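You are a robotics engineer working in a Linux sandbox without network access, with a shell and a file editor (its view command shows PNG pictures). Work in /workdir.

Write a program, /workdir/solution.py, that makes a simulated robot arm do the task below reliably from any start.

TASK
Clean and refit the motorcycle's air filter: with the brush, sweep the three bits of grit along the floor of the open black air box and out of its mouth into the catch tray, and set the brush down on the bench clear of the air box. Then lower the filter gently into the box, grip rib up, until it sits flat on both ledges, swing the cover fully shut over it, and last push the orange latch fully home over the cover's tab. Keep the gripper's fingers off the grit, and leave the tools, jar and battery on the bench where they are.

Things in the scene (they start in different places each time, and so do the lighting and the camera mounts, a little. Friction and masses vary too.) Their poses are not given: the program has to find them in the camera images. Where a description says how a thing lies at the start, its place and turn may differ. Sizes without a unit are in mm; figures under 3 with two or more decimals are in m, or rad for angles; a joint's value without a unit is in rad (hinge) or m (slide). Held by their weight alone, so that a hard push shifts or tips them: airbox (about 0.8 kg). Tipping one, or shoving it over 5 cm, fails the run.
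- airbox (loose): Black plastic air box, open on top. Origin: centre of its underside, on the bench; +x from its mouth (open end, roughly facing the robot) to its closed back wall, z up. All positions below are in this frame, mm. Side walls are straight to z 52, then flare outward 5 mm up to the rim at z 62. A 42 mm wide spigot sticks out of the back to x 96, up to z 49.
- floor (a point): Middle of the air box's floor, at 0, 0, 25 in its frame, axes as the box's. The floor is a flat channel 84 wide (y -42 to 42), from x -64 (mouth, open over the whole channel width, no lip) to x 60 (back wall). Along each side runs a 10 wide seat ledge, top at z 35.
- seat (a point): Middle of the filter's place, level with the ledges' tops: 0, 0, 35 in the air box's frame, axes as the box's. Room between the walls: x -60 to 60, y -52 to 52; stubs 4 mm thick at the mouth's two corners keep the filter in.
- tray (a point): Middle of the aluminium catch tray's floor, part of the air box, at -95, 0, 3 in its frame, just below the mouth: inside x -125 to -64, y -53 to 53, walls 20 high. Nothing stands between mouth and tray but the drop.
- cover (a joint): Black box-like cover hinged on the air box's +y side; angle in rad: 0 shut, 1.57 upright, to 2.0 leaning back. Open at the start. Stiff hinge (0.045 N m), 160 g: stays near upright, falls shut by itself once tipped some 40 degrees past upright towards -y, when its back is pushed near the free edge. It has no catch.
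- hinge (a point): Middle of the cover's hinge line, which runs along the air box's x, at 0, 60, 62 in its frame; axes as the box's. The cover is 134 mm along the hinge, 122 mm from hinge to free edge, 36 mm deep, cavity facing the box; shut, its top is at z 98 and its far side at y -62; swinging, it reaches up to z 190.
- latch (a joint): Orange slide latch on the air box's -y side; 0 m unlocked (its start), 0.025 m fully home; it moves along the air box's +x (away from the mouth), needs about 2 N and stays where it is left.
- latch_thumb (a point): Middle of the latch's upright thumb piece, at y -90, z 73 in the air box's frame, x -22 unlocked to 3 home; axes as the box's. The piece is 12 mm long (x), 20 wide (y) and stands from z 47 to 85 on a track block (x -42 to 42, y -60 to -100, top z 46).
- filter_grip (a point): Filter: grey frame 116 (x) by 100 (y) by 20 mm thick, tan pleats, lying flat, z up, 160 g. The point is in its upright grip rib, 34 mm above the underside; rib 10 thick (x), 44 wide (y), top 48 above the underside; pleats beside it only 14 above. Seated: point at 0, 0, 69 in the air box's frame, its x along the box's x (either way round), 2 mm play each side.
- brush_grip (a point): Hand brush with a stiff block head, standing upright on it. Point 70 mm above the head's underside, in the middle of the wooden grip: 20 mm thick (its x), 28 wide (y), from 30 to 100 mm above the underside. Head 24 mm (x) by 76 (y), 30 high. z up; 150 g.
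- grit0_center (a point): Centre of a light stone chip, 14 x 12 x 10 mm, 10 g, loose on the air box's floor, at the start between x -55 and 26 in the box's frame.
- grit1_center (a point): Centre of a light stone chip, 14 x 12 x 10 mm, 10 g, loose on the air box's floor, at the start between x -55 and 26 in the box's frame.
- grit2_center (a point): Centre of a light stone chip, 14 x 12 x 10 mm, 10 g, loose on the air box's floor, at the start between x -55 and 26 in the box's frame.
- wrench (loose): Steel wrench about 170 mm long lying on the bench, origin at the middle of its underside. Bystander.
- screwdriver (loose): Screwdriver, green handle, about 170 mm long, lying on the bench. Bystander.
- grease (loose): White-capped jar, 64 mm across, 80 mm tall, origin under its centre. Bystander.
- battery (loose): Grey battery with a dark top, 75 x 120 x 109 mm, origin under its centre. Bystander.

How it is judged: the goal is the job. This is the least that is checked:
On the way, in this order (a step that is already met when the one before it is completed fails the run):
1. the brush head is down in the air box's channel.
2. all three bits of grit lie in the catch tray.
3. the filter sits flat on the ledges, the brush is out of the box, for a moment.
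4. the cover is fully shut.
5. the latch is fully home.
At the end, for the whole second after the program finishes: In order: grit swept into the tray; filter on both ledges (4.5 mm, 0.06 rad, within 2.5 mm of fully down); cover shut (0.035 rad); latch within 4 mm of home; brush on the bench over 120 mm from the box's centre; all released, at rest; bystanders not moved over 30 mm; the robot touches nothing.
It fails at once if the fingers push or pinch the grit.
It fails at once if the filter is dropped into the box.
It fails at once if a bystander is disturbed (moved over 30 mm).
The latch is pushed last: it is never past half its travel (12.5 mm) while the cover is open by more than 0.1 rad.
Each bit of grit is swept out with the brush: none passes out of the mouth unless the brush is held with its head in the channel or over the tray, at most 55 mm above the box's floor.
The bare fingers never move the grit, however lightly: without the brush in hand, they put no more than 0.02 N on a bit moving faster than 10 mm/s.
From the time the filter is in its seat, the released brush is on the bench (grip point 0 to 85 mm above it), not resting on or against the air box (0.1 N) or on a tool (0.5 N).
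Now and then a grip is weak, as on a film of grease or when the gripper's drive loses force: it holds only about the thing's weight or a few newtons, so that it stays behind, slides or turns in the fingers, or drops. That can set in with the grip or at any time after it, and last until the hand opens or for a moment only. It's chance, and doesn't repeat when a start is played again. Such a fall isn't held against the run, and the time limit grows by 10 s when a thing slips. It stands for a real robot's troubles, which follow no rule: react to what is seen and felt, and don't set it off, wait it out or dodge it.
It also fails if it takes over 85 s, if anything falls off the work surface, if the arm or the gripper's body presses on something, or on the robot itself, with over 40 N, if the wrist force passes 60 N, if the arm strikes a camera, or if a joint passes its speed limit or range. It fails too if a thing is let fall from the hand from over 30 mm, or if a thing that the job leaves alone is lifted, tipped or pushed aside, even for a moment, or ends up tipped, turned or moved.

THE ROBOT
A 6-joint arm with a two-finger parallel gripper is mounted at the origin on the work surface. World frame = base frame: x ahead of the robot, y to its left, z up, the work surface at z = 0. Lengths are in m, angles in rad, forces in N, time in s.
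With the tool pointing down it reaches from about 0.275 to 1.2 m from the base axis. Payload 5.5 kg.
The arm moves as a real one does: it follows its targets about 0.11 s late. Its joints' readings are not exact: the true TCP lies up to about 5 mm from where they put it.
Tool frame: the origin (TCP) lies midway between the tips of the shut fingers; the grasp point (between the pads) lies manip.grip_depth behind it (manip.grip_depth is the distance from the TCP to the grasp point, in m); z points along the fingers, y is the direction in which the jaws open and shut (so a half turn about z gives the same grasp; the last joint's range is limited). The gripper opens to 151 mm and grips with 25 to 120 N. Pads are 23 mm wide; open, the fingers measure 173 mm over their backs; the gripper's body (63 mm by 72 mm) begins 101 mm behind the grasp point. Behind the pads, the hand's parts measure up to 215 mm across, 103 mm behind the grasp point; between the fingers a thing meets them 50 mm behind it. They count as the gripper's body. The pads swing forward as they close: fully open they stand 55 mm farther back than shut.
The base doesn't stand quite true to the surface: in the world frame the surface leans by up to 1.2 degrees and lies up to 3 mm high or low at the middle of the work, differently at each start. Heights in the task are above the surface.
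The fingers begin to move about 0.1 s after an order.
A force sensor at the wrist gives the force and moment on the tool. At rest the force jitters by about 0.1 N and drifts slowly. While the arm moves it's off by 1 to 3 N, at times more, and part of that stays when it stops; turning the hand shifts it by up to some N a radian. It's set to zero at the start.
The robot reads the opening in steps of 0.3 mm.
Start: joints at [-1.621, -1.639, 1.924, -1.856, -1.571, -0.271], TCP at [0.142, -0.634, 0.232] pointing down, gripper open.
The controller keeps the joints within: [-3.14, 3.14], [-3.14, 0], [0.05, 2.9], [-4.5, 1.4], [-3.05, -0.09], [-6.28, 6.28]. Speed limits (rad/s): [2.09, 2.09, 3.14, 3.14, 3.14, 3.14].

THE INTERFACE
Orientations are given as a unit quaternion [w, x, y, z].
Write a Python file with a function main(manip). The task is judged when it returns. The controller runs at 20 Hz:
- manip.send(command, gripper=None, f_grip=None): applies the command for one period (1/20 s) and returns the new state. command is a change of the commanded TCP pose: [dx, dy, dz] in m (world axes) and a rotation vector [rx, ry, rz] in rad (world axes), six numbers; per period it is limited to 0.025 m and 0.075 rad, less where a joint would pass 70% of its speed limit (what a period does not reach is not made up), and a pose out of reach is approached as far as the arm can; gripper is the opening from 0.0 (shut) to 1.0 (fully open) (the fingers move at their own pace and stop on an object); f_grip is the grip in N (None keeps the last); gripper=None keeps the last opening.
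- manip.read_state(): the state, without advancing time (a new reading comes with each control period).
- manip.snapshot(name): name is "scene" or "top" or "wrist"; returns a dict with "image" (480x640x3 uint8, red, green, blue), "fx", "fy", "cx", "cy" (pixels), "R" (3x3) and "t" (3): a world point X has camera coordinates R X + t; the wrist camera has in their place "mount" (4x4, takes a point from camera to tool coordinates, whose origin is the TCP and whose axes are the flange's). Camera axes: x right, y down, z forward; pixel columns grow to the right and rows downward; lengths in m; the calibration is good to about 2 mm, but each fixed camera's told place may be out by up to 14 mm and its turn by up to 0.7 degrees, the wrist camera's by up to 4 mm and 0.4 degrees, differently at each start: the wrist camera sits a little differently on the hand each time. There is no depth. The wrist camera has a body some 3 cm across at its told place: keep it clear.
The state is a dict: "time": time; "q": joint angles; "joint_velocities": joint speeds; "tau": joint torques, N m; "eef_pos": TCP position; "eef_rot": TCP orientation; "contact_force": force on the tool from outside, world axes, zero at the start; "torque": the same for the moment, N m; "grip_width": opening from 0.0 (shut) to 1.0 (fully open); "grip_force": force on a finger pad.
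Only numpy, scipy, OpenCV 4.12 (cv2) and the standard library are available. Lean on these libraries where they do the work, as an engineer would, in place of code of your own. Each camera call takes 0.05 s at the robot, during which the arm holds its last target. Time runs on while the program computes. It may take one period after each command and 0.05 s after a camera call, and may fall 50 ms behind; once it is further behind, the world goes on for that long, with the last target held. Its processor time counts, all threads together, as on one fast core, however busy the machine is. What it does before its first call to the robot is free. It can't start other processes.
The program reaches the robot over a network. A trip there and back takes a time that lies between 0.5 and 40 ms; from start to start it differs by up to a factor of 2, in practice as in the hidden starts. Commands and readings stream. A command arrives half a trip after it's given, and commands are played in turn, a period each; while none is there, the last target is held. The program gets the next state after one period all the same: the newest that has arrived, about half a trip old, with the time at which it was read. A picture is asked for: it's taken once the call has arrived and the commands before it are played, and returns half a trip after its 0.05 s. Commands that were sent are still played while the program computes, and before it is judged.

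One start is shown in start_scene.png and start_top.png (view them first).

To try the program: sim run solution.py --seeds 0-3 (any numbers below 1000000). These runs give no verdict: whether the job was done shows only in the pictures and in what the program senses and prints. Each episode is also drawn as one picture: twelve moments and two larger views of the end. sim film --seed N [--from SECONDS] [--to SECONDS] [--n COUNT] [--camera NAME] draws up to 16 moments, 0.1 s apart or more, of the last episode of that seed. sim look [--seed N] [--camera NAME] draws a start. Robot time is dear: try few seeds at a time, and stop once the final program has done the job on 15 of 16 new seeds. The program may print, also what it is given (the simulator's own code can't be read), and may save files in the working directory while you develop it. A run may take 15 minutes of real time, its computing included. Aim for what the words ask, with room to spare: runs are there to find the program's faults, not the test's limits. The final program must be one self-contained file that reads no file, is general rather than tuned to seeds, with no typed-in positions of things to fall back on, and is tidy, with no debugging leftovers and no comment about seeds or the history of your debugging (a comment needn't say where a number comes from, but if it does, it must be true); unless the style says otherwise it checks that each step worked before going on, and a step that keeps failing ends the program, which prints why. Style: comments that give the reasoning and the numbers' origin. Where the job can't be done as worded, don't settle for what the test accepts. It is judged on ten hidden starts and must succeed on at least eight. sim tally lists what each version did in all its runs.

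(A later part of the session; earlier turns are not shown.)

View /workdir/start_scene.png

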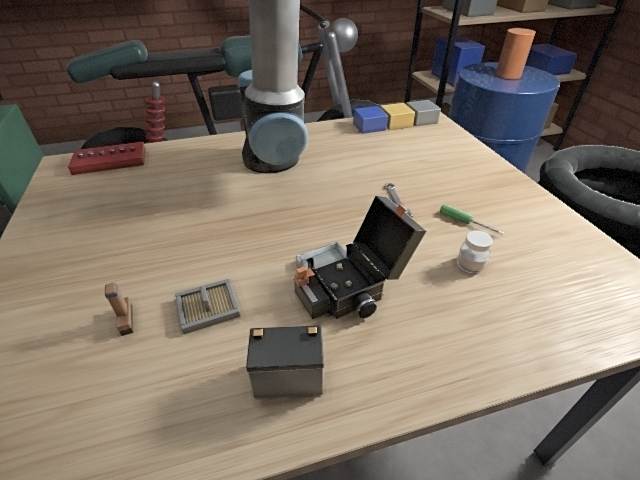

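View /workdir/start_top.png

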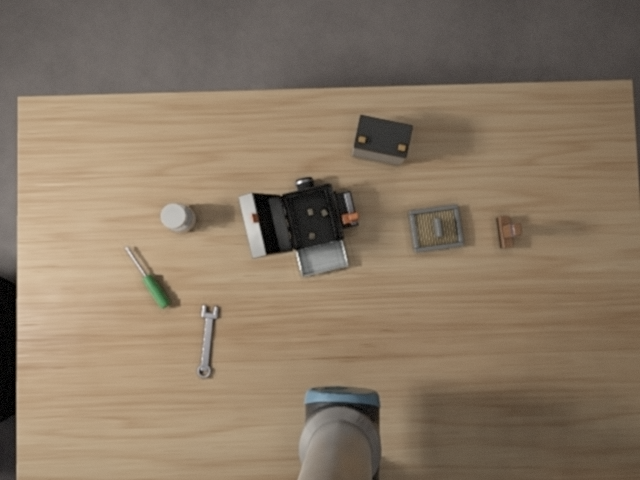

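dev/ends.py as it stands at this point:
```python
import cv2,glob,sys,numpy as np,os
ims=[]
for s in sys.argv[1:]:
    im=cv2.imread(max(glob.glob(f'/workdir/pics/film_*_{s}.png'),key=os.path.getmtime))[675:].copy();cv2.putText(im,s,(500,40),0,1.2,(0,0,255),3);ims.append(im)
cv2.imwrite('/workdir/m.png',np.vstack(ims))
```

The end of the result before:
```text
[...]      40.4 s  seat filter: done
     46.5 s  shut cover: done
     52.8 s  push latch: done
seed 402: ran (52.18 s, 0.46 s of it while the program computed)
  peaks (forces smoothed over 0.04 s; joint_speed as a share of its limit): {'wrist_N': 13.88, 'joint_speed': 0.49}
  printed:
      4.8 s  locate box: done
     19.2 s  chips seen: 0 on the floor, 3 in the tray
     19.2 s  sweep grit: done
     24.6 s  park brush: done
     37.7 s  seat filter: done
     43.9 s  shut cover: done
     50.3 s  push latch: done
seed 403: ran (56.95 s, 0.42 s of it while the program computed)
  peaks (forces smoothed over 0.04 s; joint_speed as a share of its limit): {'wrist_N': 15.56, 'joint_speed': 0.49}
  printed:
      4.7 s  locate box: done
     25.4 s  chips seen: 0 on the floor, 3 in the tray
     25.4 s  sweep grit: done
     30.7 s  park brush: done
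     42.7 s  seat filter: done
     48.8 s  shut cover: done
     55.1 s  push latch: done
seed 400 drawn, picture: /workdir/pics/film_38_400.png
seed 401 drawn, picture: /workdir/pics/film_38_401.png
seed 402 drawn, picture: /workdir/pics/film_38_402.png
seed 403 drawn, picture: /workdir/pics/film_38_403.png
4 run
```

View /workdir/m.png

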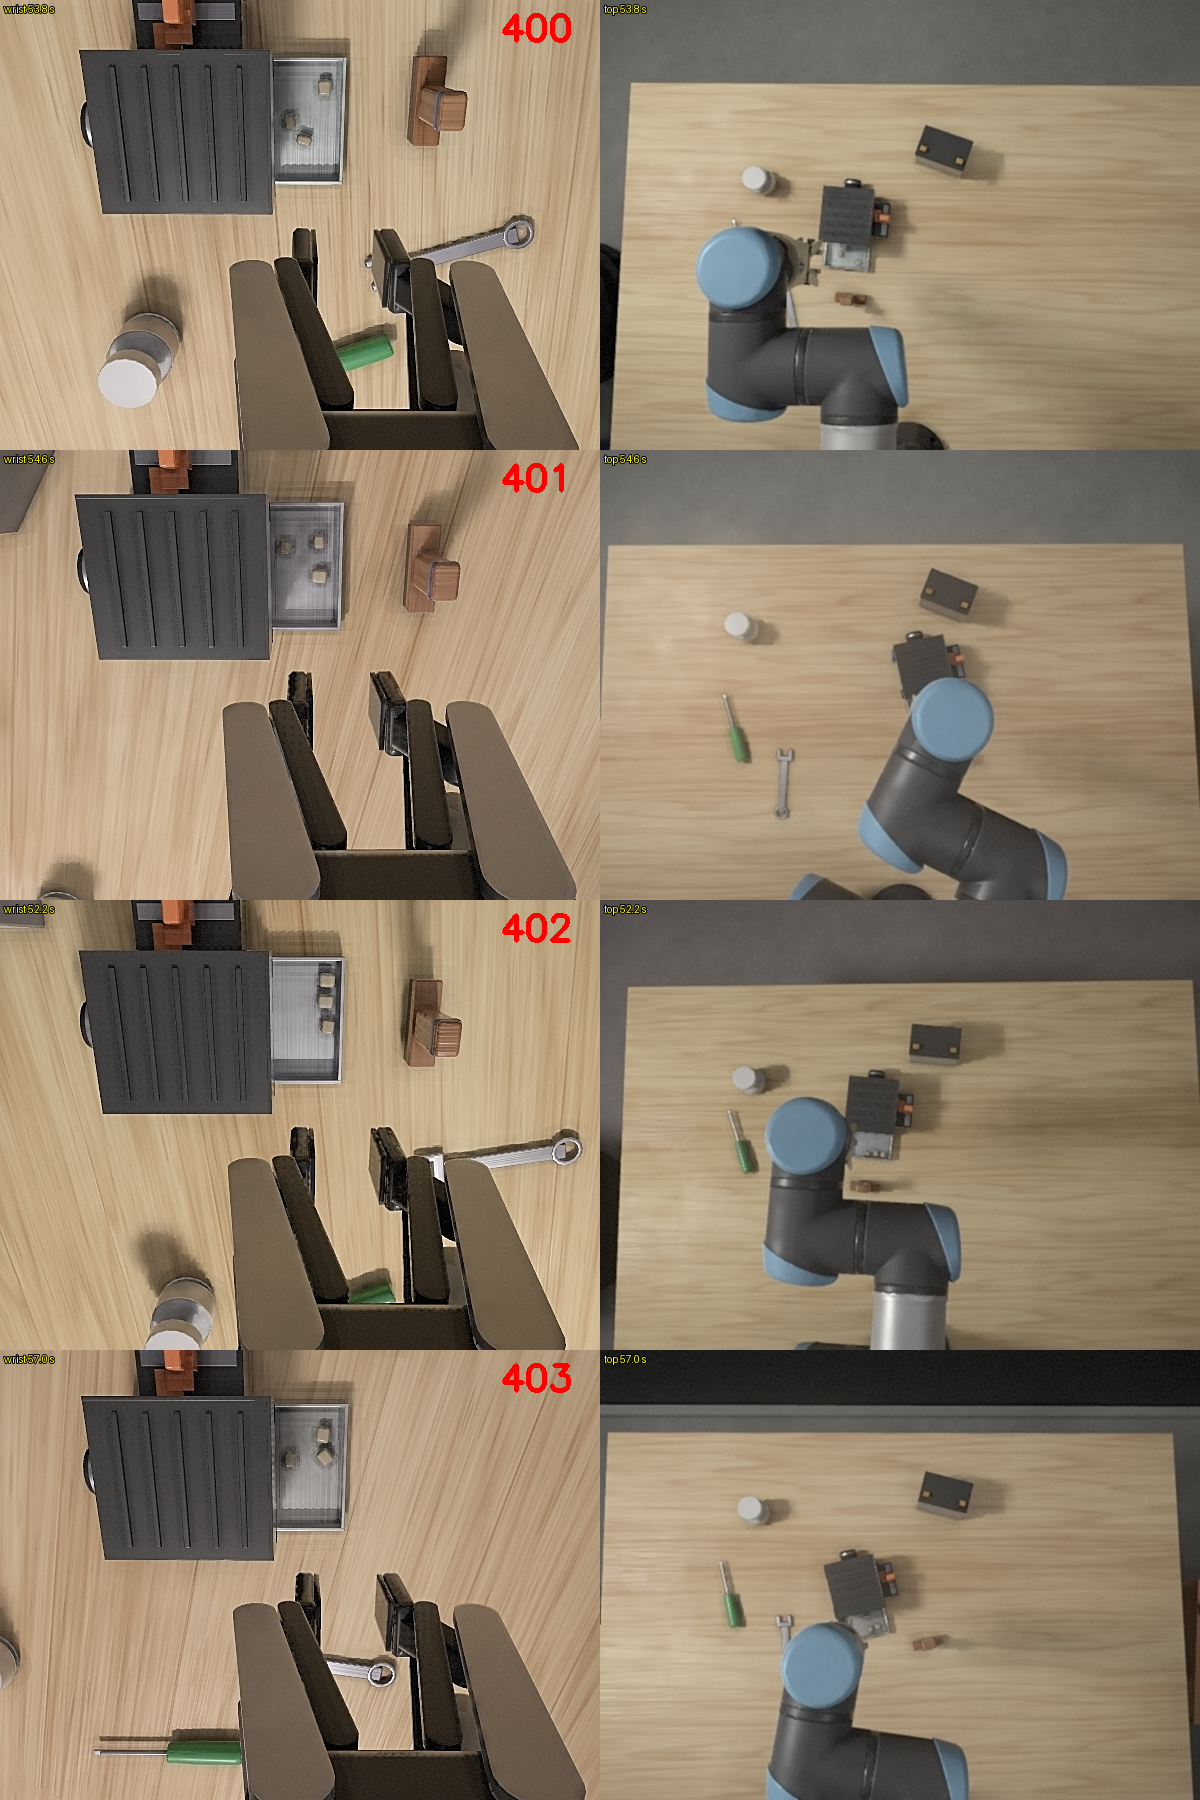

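```bash
cd /workdir && sim run solution.py --seeds 404-407 2>&1 | tee data/final_404.txt; python3 dev/ends.py 404 405 406 407
```

View /workdir/m.png

```text
seed 404: ran (61.93 s, 0.64 s of it while the program computed)
  peaks (forces smoothed over 0.04 s; joint_speed as a share of its limit): {'wrist_N': 11.13, 'joint_speed': 0.57}
  printed:
      5.0 s  locate box: done
     19.7 s  chips seen: 0 on the floor, 3 in the tray
     19.7 s  sweep grit: done
     24.7 s  park brush: done
     30.3 s  seat filter: the grip went weak
     47.6 s  seat filter: done
     53.8 s  shut cover: done
     60.1 s  push latch: done
seed 405: ran (57.78 s, 0.48 s of it while the program computed)
  peaks (forces smoothed over 0.04 s; joint_speed as a share of its limit): {'wrist_N': 11.14, 'joint_speed': 0.58}
  printed:
      4.8 s  locate box: done
     19.2 s  chips seen: 0 on the floor, 3 in the tray
     19.2 s  sweep grit: done
     24.1 s  park brush: done
     29.1 s  seat filter: the grip went weak
     43.5 s  seat filter: done
     49.6 s  shut cover: done
     55.9 s  push latch: done
seed 406: ran (52.22 s, 0.42 s of it while the program computed)
  peaks (forces smoothed over 0.04 s; joint_speed as a share of its limit): {'wrist_N': 11.82, 'joint_speed': 0.57}
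  printed:
      4.6 s  locate box: done
     21.2 s  chips seen: 0 on the floor, 3 in the tray
     21.2 s  sweep grit: done
     26.1 s  park brush: done
     38.0 s  seat filter: done
     44.1 s  shut cover: done
     50.4 s  push latch: done
seed 407: ran (50.83 s, 0.47 s of it while the program computed)
  peaks (forces smoothed over 0.04 s; joint_speed as a share of its limit): {'wrist_N': 18.16, 'joint_speed': 0.52}
  printed:
      4.5 s  locate box: done
     18.8 s  chips seen: 0 on the floor, 3 in the tray
     18.8 s  sweep grit: done
     24.0 s  park brush: done
     36.4 s  seat filter: done
     42.6 s  shut cover: done
     49.0 s  push latch: done
seed 404 drawn, picture: /workdir/pics/film_42_404.png
seed 405 drawn, picture: /workdir/pics/film_42_405.png
seed 406 drawn, picture: /workdir/pics/film_42_406.png
seed 407 drawn, picture: /workdir/pics/film_42_407.png
4 run
```

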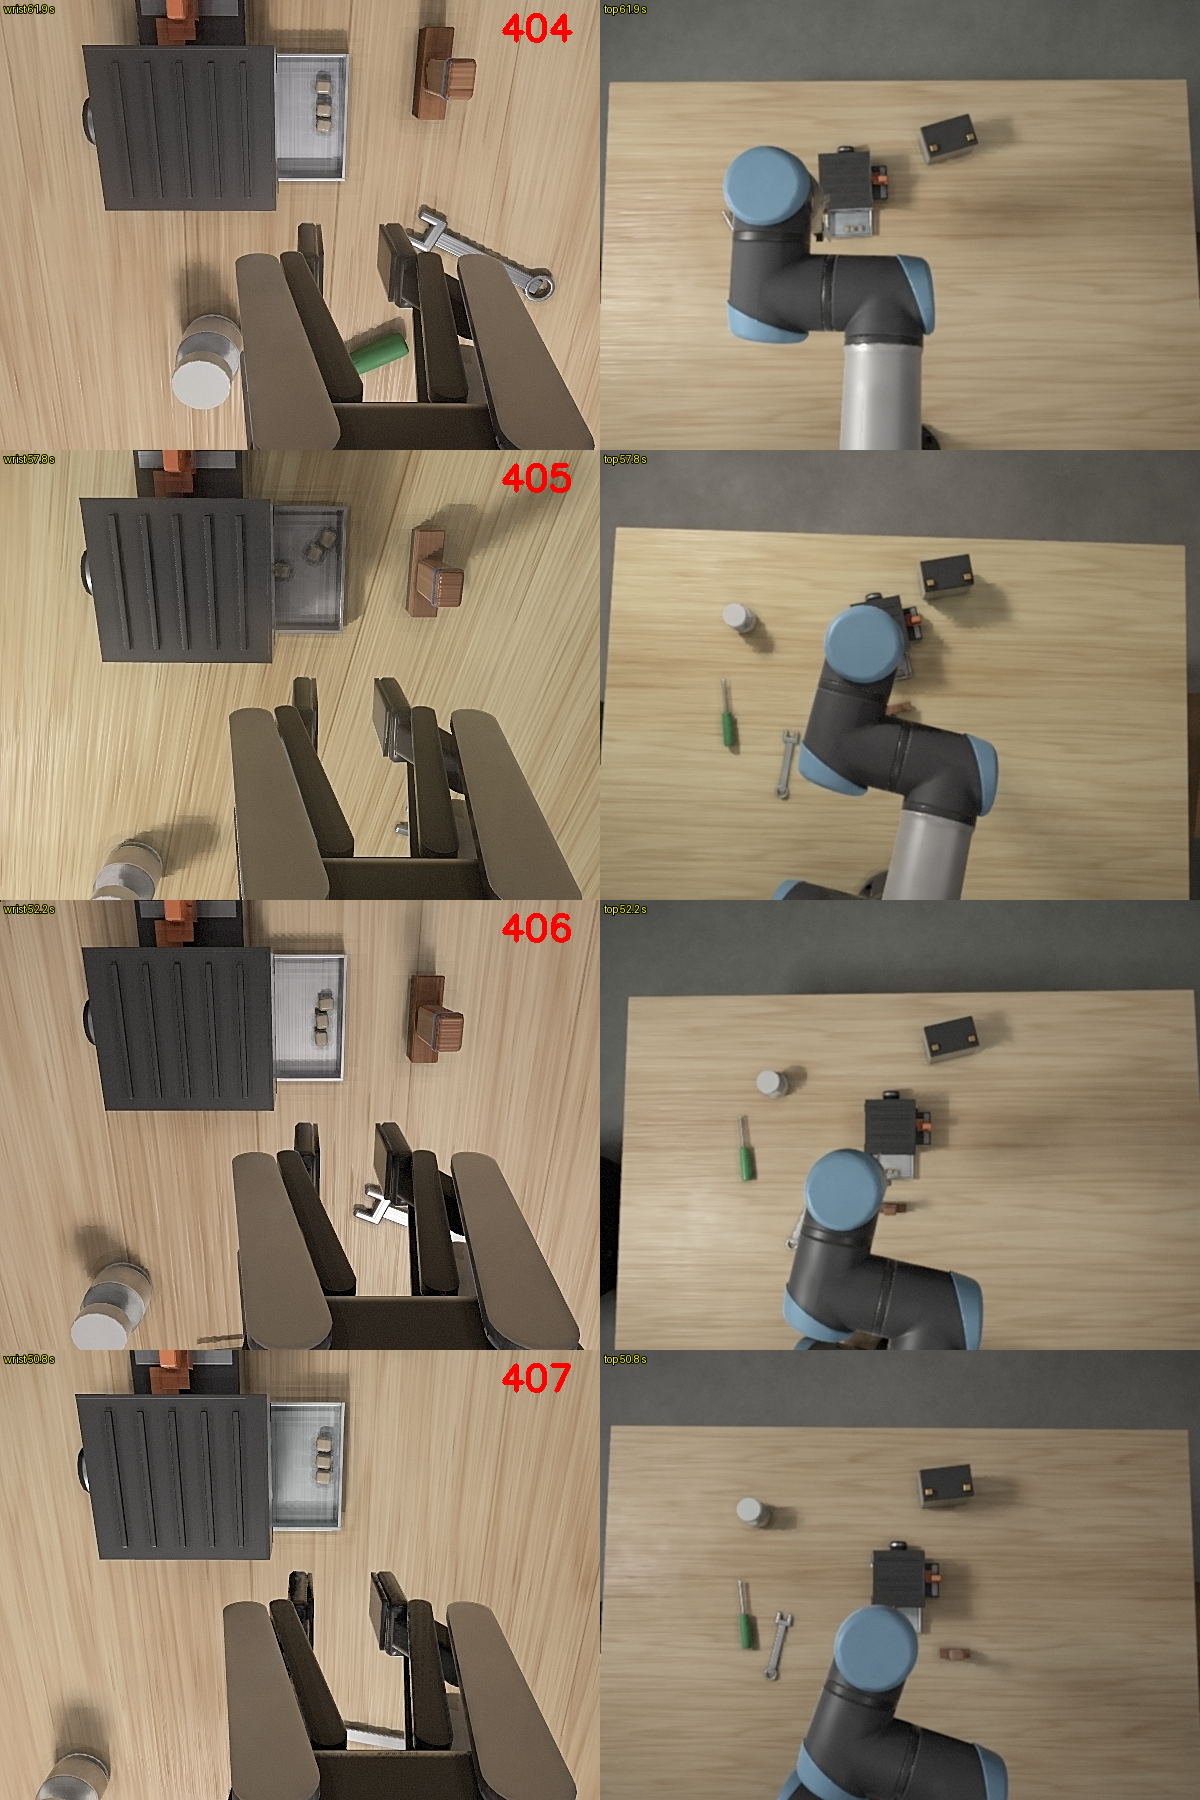

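```bash
cd /workdir && sim film --seed 404 --from 29 --to 38 --n 16 --camera scene | tee /tmp/f.txt; cp $(grep -o '/workdir/[^ ]*png' /tmp/f.txt | tail -1) f.png; sim run solution.py --seeds 408-411 2>&1 | tee data/final_408.txt; python3 dev/ends.py 408 409 410 411
```

View /workdir/f.png

View /workdir/m.png

```text
picture: /workdir/pics/part_6_404.png
seed 408: ran (50.48 s, 0.45 s of it while the program computed)
  peaks (forces smoothed over 0.04 s; joint_speed as a share of its limit): {'wrist_N': 13.3, 'joint_speed': 0.48}
  printed:
      4.6 s  locate box: done
     18.3 s  chips seen: 0 on the floor, 3 in the tray
     18.3 s  sweep grit: done
     23.6 s  park brush: done
     36.1 s  seat filter: done
     42.3 s  shut cover: done
     48.6 s  push latch: done
seed 409: ran (51.65 s, 0.47 s of it while the program computed)
  peaks (forces smoothed over 0.04 s; joint_speed as a share of its limit): {'wrist_N': 14.98, 'joint_speed': 0.45}
  printed:
      4.8 s  locate box: done
     19.1 s  chips seen: 0 on the floor, 3 in the tray
     19.1 s  sweep grit: done
     23.8 s  park brush: done
     37.4 s  seat filter: done
     43.5 s  shut cover: done
     49.8 s  push latch: done
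seed 410: ran (56.97 s, 0.57 s of it while the program computed)
  peaks (forces smoothed over 0.04 s; joint_speed as a share of its limit): {'wrist_N': 14.83, 'joint_speed': 0.49}
  printed:
      5.1 s  locate box: done
     24.3 s  chips seen: 0 on the floor, 3 in the tray
     24.3 s  sweep grit: done
     29.0 s  park brush: done
     42.6 s  seat filter: done
     48.8 s  shut cover: done
     55.1 s  push latch: done
seed 411: ran (54.15 s, 0.53 s of it while the program computed)
  peaks (forces smoothed over 0.04 s; joint_speed as a share of its limit): {'wrist_N': 13.88, 'joint_speed': 0.61}
  printed:
      5.2 s  locate box: done
     22.1 s  chips seen: 0 on the floor, 3 in the tray
     22.1 s  sweep grit: done
     27.6 s  park brush: done
     39.8 s  seat filter: done
     46.0 s  shut cover: done
     52.3 s  push latch: done
seed 408 drawn, picture: /workdir/pics/film_46_408.png
seed 409 drawn, picture: /workdir/pics/film_46_409.png
seed 410 drawn, picture: /workdir/pics/film_46_410.png
seed 411 drawn, picture: /workdir/pics/film_46_411.png
4 run
```

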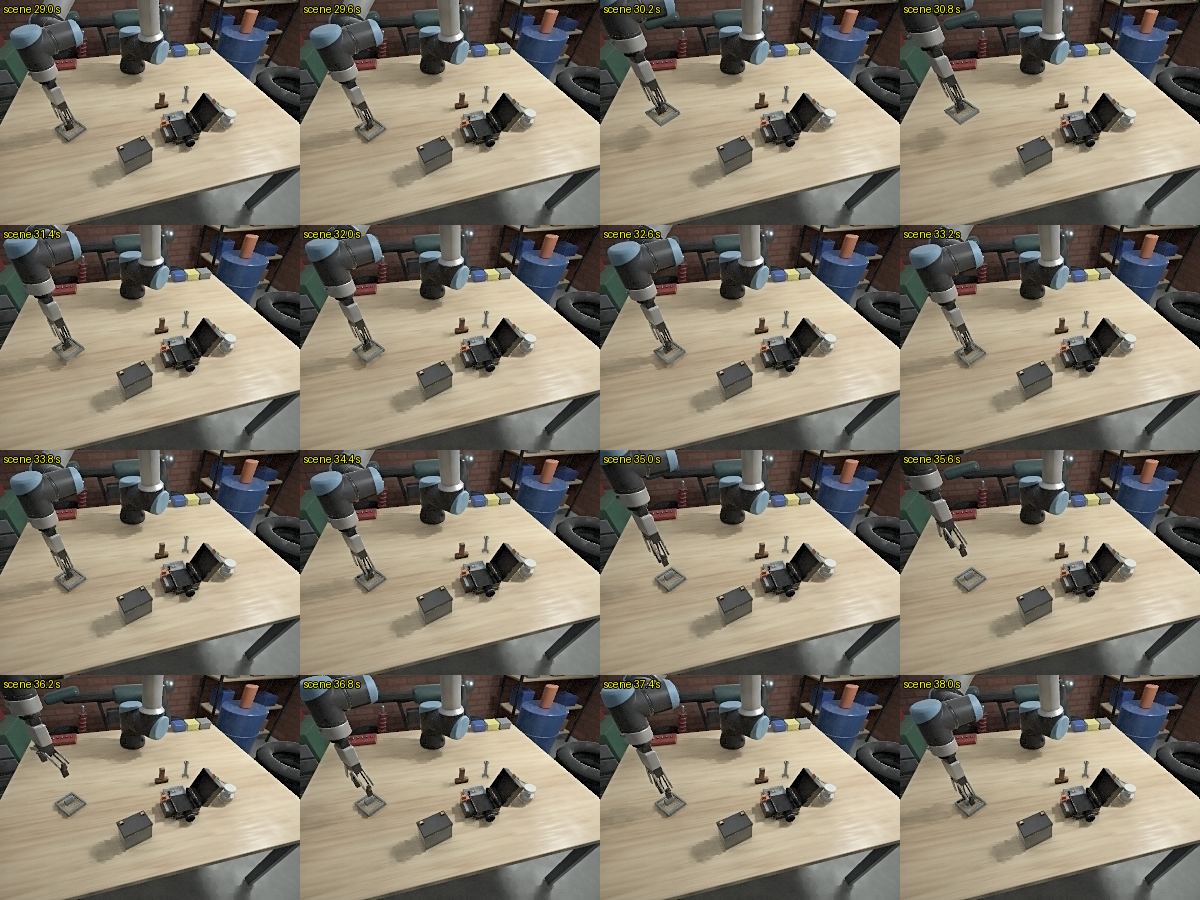

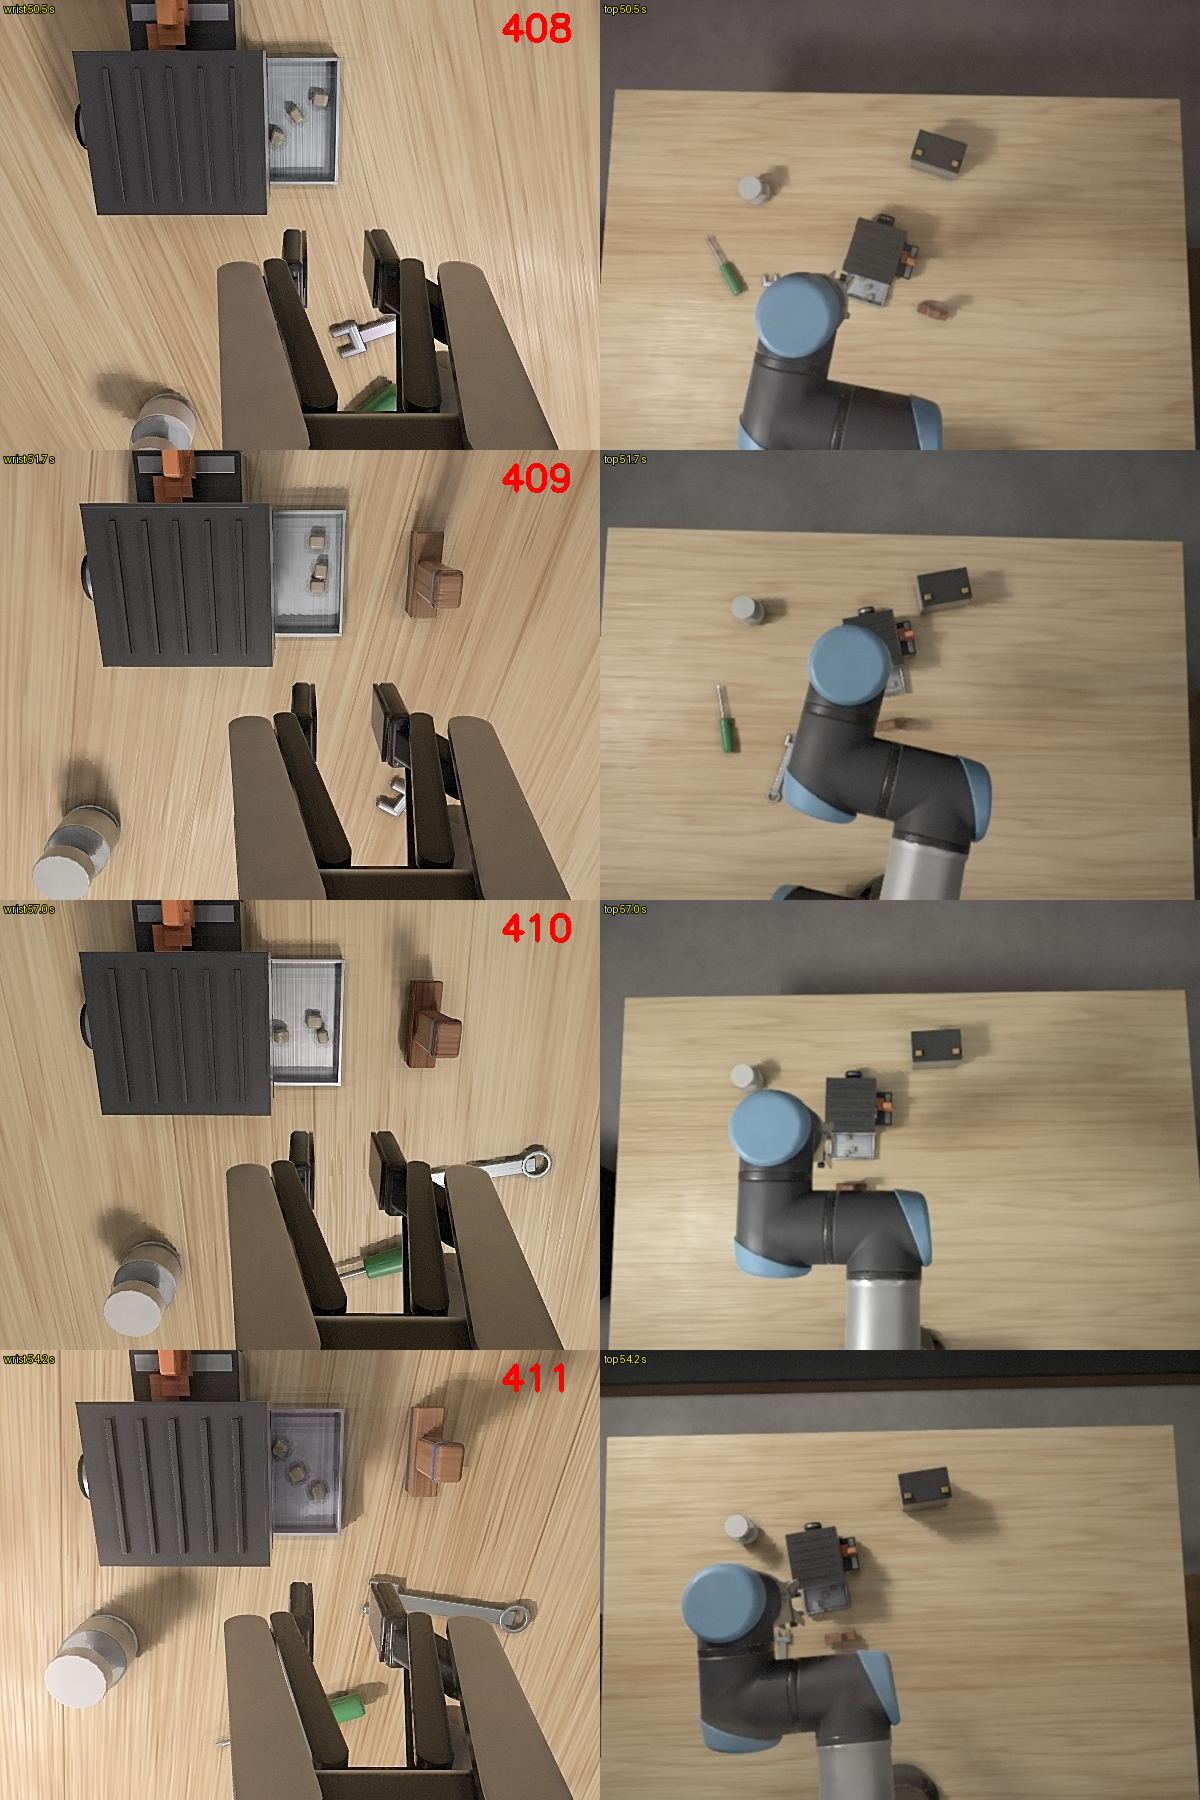

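```bash
cd /workdir && sim run solution.py --seeds 412-415 2>&1 | tee data/final_412.txt; python3 dev/ends.py 412 413 414 415
python3 - <<'E'
import cv2,glob,numpy as np,os
ims=[]
for s in range(400,416):
    im=cv2.imread(max(glob.glob(f'pics/film_*_{s}.png'),key=os.path.getmtime))
    a=cv2.cvtColor(im[:225,:300],6);b=cv2.cvtColor(im[450:675,900:],6)
    d=cv2.resize(cv2.merge([b,b,a]),None,fx=1.6,fy=1.6,interpolation=cv2.INTER_CUBIC);cv2.putText(d,str(s),(400,340),0,.8,(0,255,255),2);ims.append(d)
cv2.imwrite('f.png',np.vstack([np.hstack(ims[i:i+4]) for i in range(0,16,4)]))
E
sim tally | tail -30; md5sum solution.py; grep -n -i -E "seed|debug|todo|open\(|pickle" solution.py; python3 -m pyflakes solution.py
```

View /workdir/m.png

View /workdir/f.png

```text
seed 412: ran (56.7 s, 0.53 s of it while the program computed)
  peaks (forces smoothed over 0.04 s; joint_speed as a share of its limit): {'wrist_N': 11.32, 'joint_speed': 0.51}
  printed:
      5.0 s  locate box: done
     25.2 s  chips seen: 0 on the floor, 3 in the tray
     25.2 s  sweep grit: done
     29.9 s  park brush: done
     42.3 s  seat filter: done
     48.5 s  shut cover: done
     54.9 s  push latch: done
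seed 413: ran (56.44 s, 0.54 s of it while the program computed)
  peaks (forces smoothed over 0.04 s; joint_speed as a share of its limit): {'wrist_N': 14.09, 'joint_speed': 0.48}
  printed:
      5.1 s  locate box: done
     25.3 s  chips seen: 0 on the floor, 3 in the tray
     25.3 s  sweep grit: done
     30.1 s  park brush: done
     42.2 s  seat filter: done
     48.3 s  shut cover: done
     54.6 s  push latch: done
seed 414: ran (54.45 s, 0.53 s of it while the program computed)
  peaks (forces smoothed over 0.04 s; joint_speed as a share of its limit): {'wrist_N': 12.28, 'joint_speed': 0.6}
  printed:
      5.0 s  locate box: done
     20.8 s  chips seen: 0 on the floor, 3 in the tray
     20.8 s  sweep grit: done
     26.1 s  park brush: done
     40.0 s  seat filter: done
     46.2 s  shut cover: done
     52.6 s  push latch: done
seed 415: ran (67.4 s, 0.55 s of it while the program computed)
  peaks (forces smoothed over 0.04 s; joint_speed as a share of its limit): {'wrist_N': 18.25, 'joint_speed': 0.5}
  printed:
      4.6 s  locate box: done
     19.3 s  sweep grit: the hand met something on its way
     21.0 s  chips seen: 3 on the floor, 0 in the tray
     29.5 s  chips seen: 0 on the floor, 3 in the tray
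     29.5 s  sweep grit: done
     34.7 s  park brush: done
     39.2 s  seat filter: the grip went weak
     53.2 s  seat filter: done
     59.3 s  shut cover: done
     65.6 s  push latch: done
seed 412 drawn, picture: /workdir/pics/film_50_412.png
seed 413 drawn, picture: /workdir/pics/film_50_413.png
seed 414 drawn, picture: /workdir/pics/film_50_414.png
seed 415 drawn, picture: /workdir/pics/film_50_415.png
4 run
versions 1-17: 17 runs
version 18, dev/tmp_130.py: 1 runs, on seeds 130; peak wrist force 16 N, highest fall 8 mm, largest shift of a thing to be left alone 0 mm
version 19, solution.py: 4 runs, on seeds 200-203; peak wrist force 17 N, highest fall 8 mm, largest shift of a thing to be left alone 0 mm
version 20, dev/tmp_200.py: 1 runs, on seeds 200; peak wrist force 1 N, highest fall 0 mm, largest shift of a thing to be left alone 0 mm
version 21, dev/tmp_203.py: 1 runs, on seeds 203; peak wrist force 1 N, highest fall 0 mm, largest shift of a thing to be left alone 0 mm
version 22, dev/tmp_200.py: 1 runs, on seeds 200; peak wrist force 15 N, highest fall 7 mm, largest shift of a thing to be left alone 0 mm
version 23, dev/tmp_203.py: 1 runs, on seeds 203; peak wrist force 15 N, highest fall 5 mm, largest shift of a thing to be left alone 0 mm
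version 24, dev/tmp_107.py: 1 runs, on seeds 107; peak wrist force 9 N, highest fall 6 mm, largest shift of a thing to be left alone 0 mm
version 25, dev/tmp_202.py: 1 runs, on seeds 202; peak wrist force 12 N, highest fall 3 mm, largest shift of a thing to be left alone 0 mm
version 26, solution.py: 4 runs, on seeds 300-303; peak wrist force 18 N, highest fall 8 mm, largest shift of a thing to be left alone 0 mm
version 27, dev/tmp_301.py: 1 runs, on seeds 301; peak wrist force 14 N, highest fall 3 mm, largest shift of a thing to be left alone 0 mm
version 28, dev/tmp_301.py: 1 runs, on seeds 301; peak wrist force 14 N, highest fall 7 mm, largest shift of a thing to be left alone 0 mm
version 29, solution.py as it stands: 16 runs, on seeds 400-415; peak wrist force 18 N, highest fall 8 mm, largest shift of a thing to be left alone 0 mm
f8620bfc8f36313f868b42a306ef791b  solution.py
```

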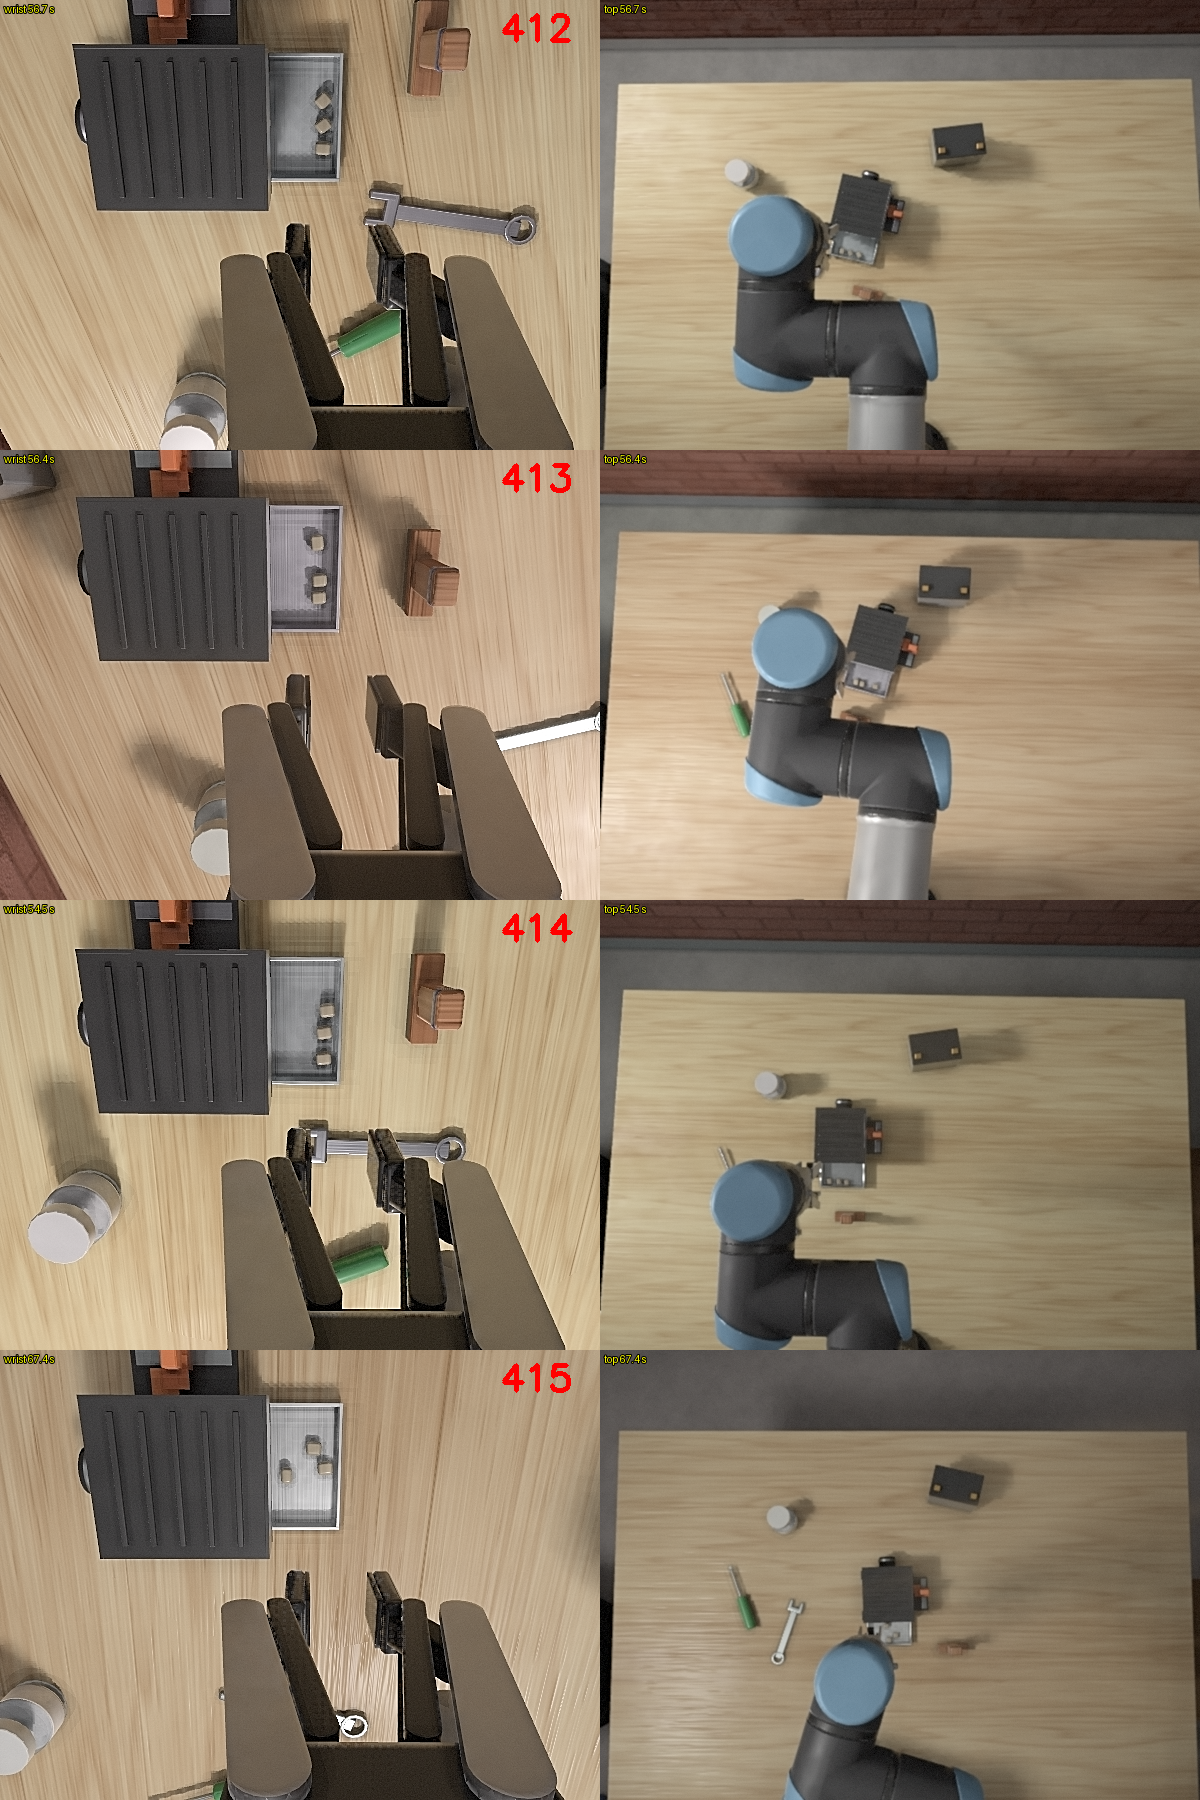

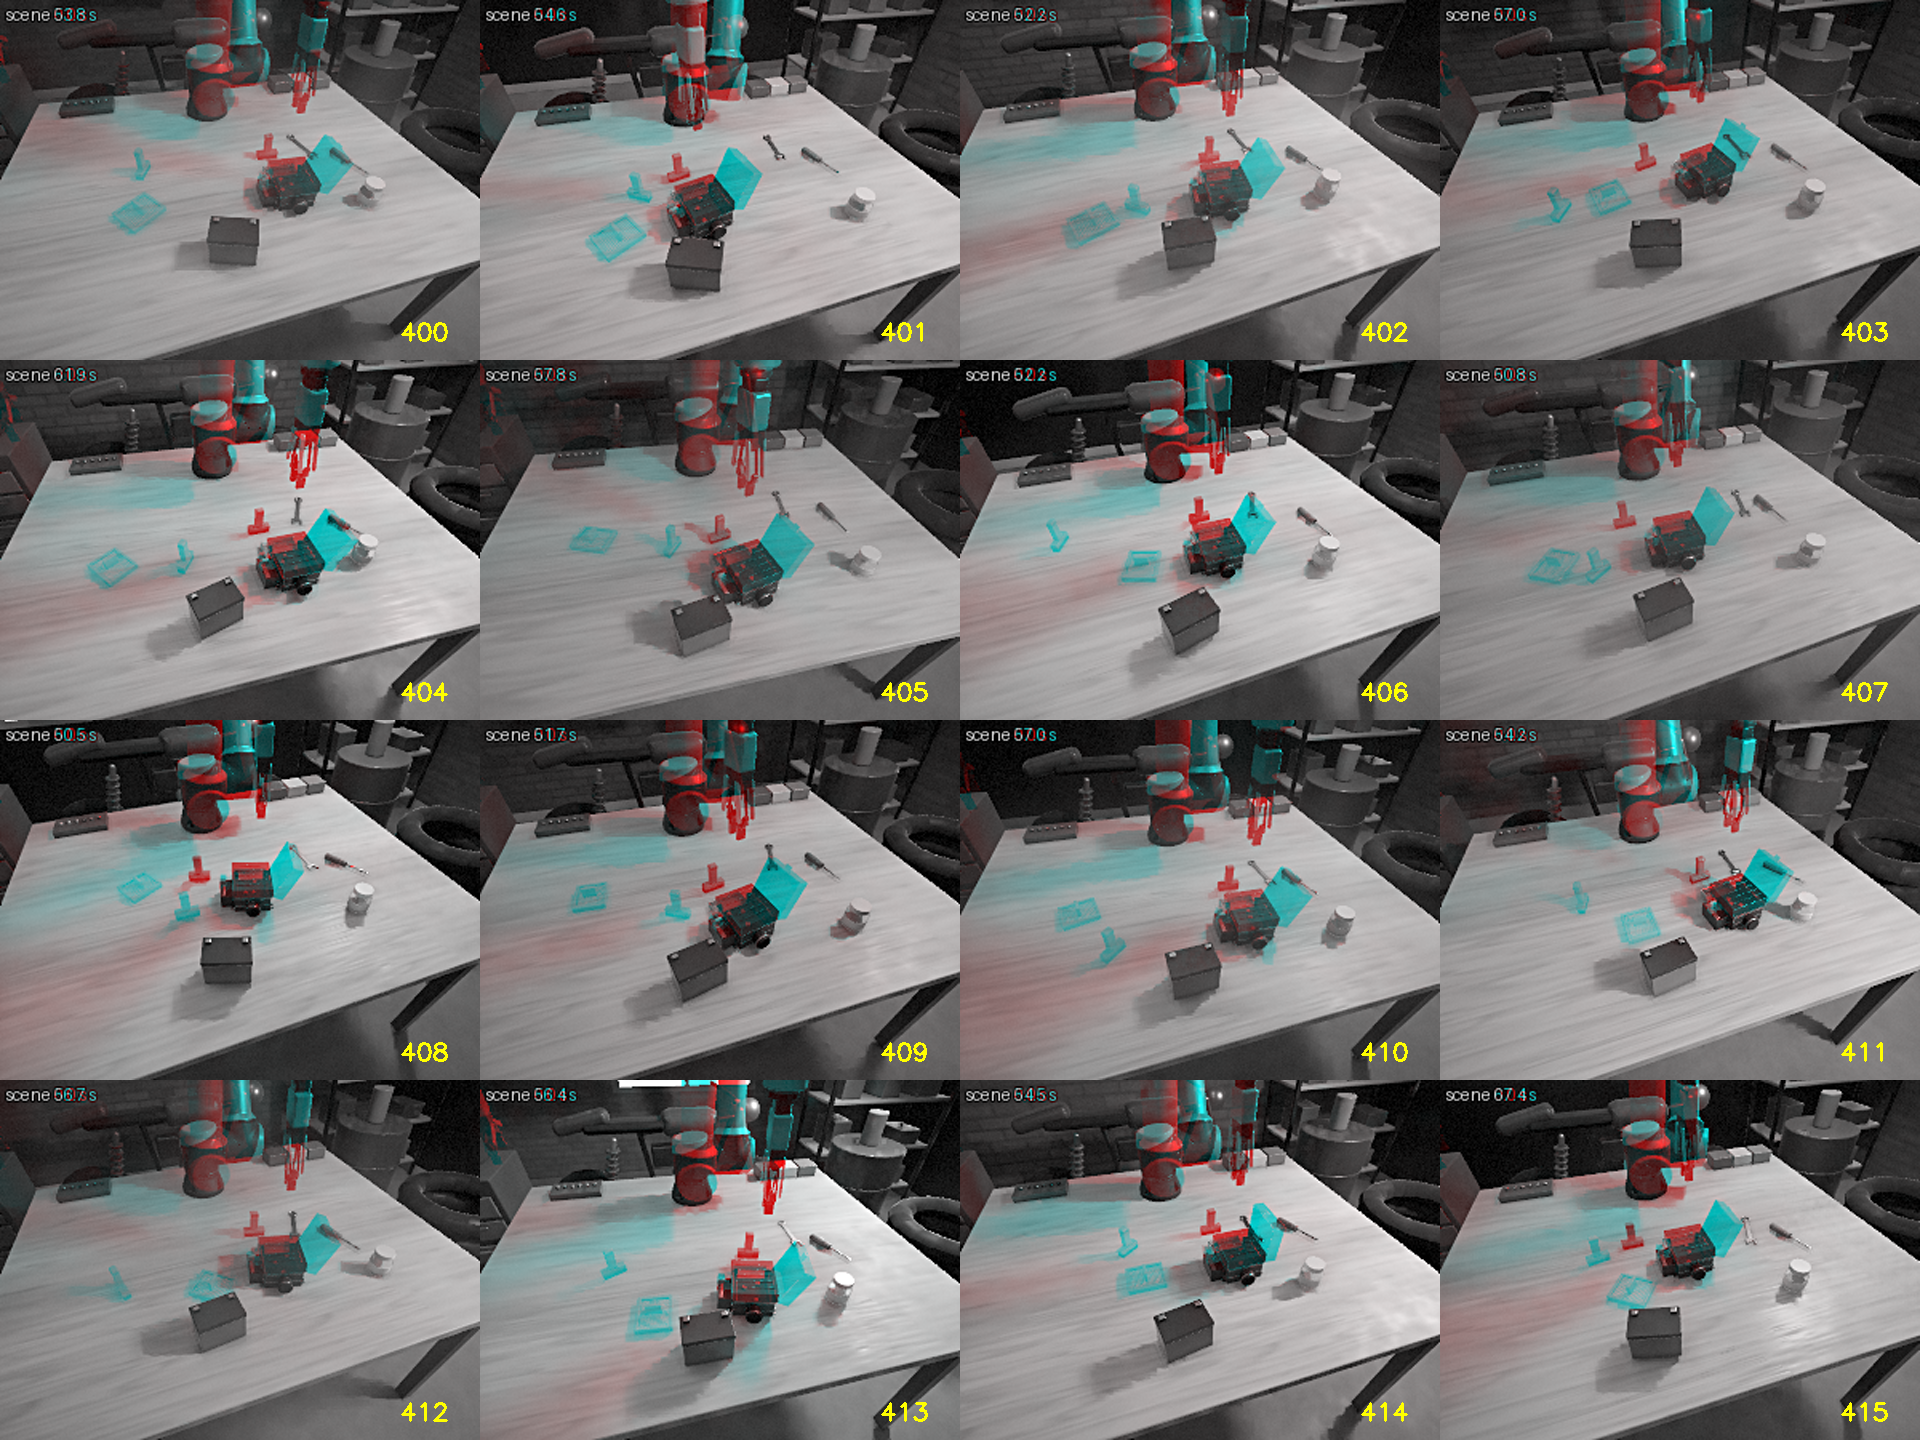

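```bash
cd /workdir && sim film --seed 415 --from 13 --to 20.5 --n 16 --camera wrist | tee /tmp/f.txt; cp $(grep -o '/workdir/[^ ]*png' /tmp/f.txt | tail -1) f.png
```

View /workdir/f.png

```text
picture: /workdir/pics/part_7_415.png
```

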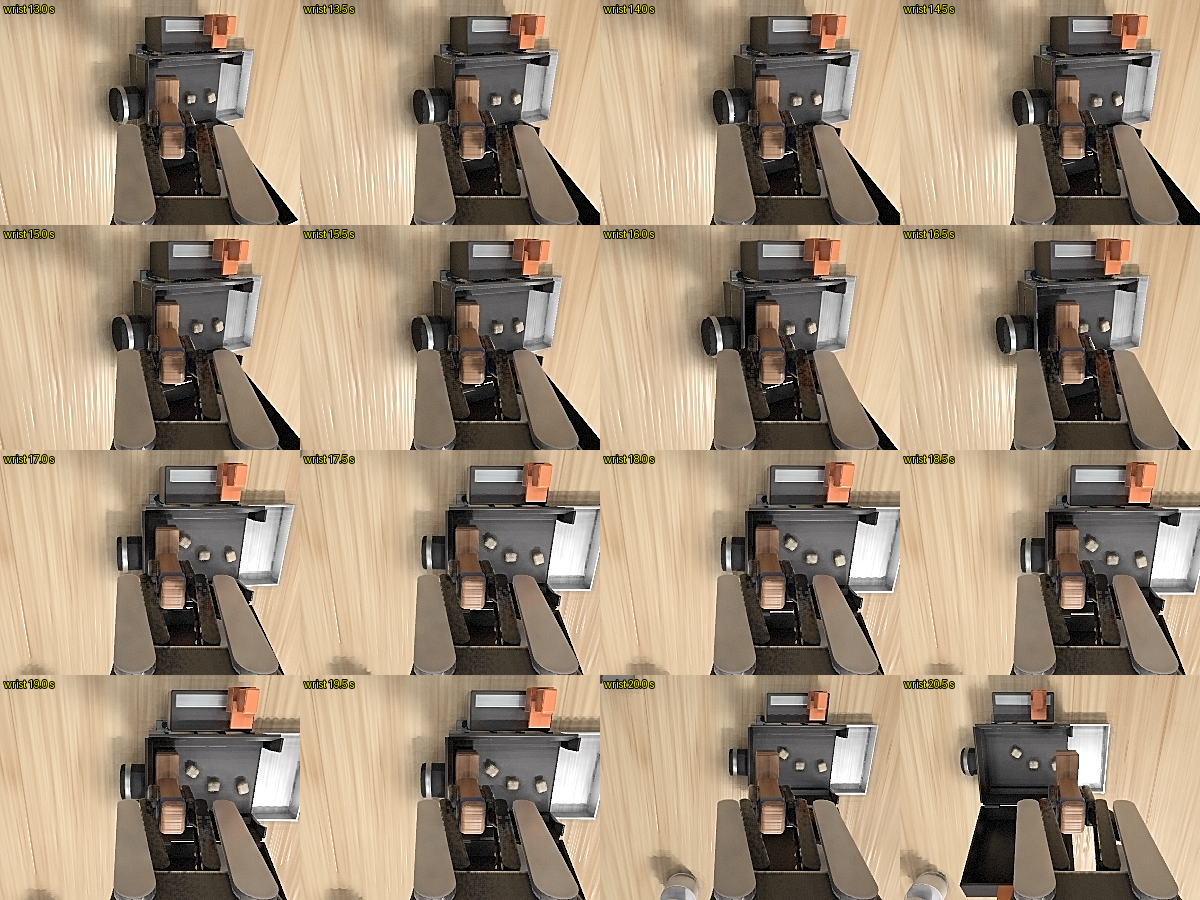

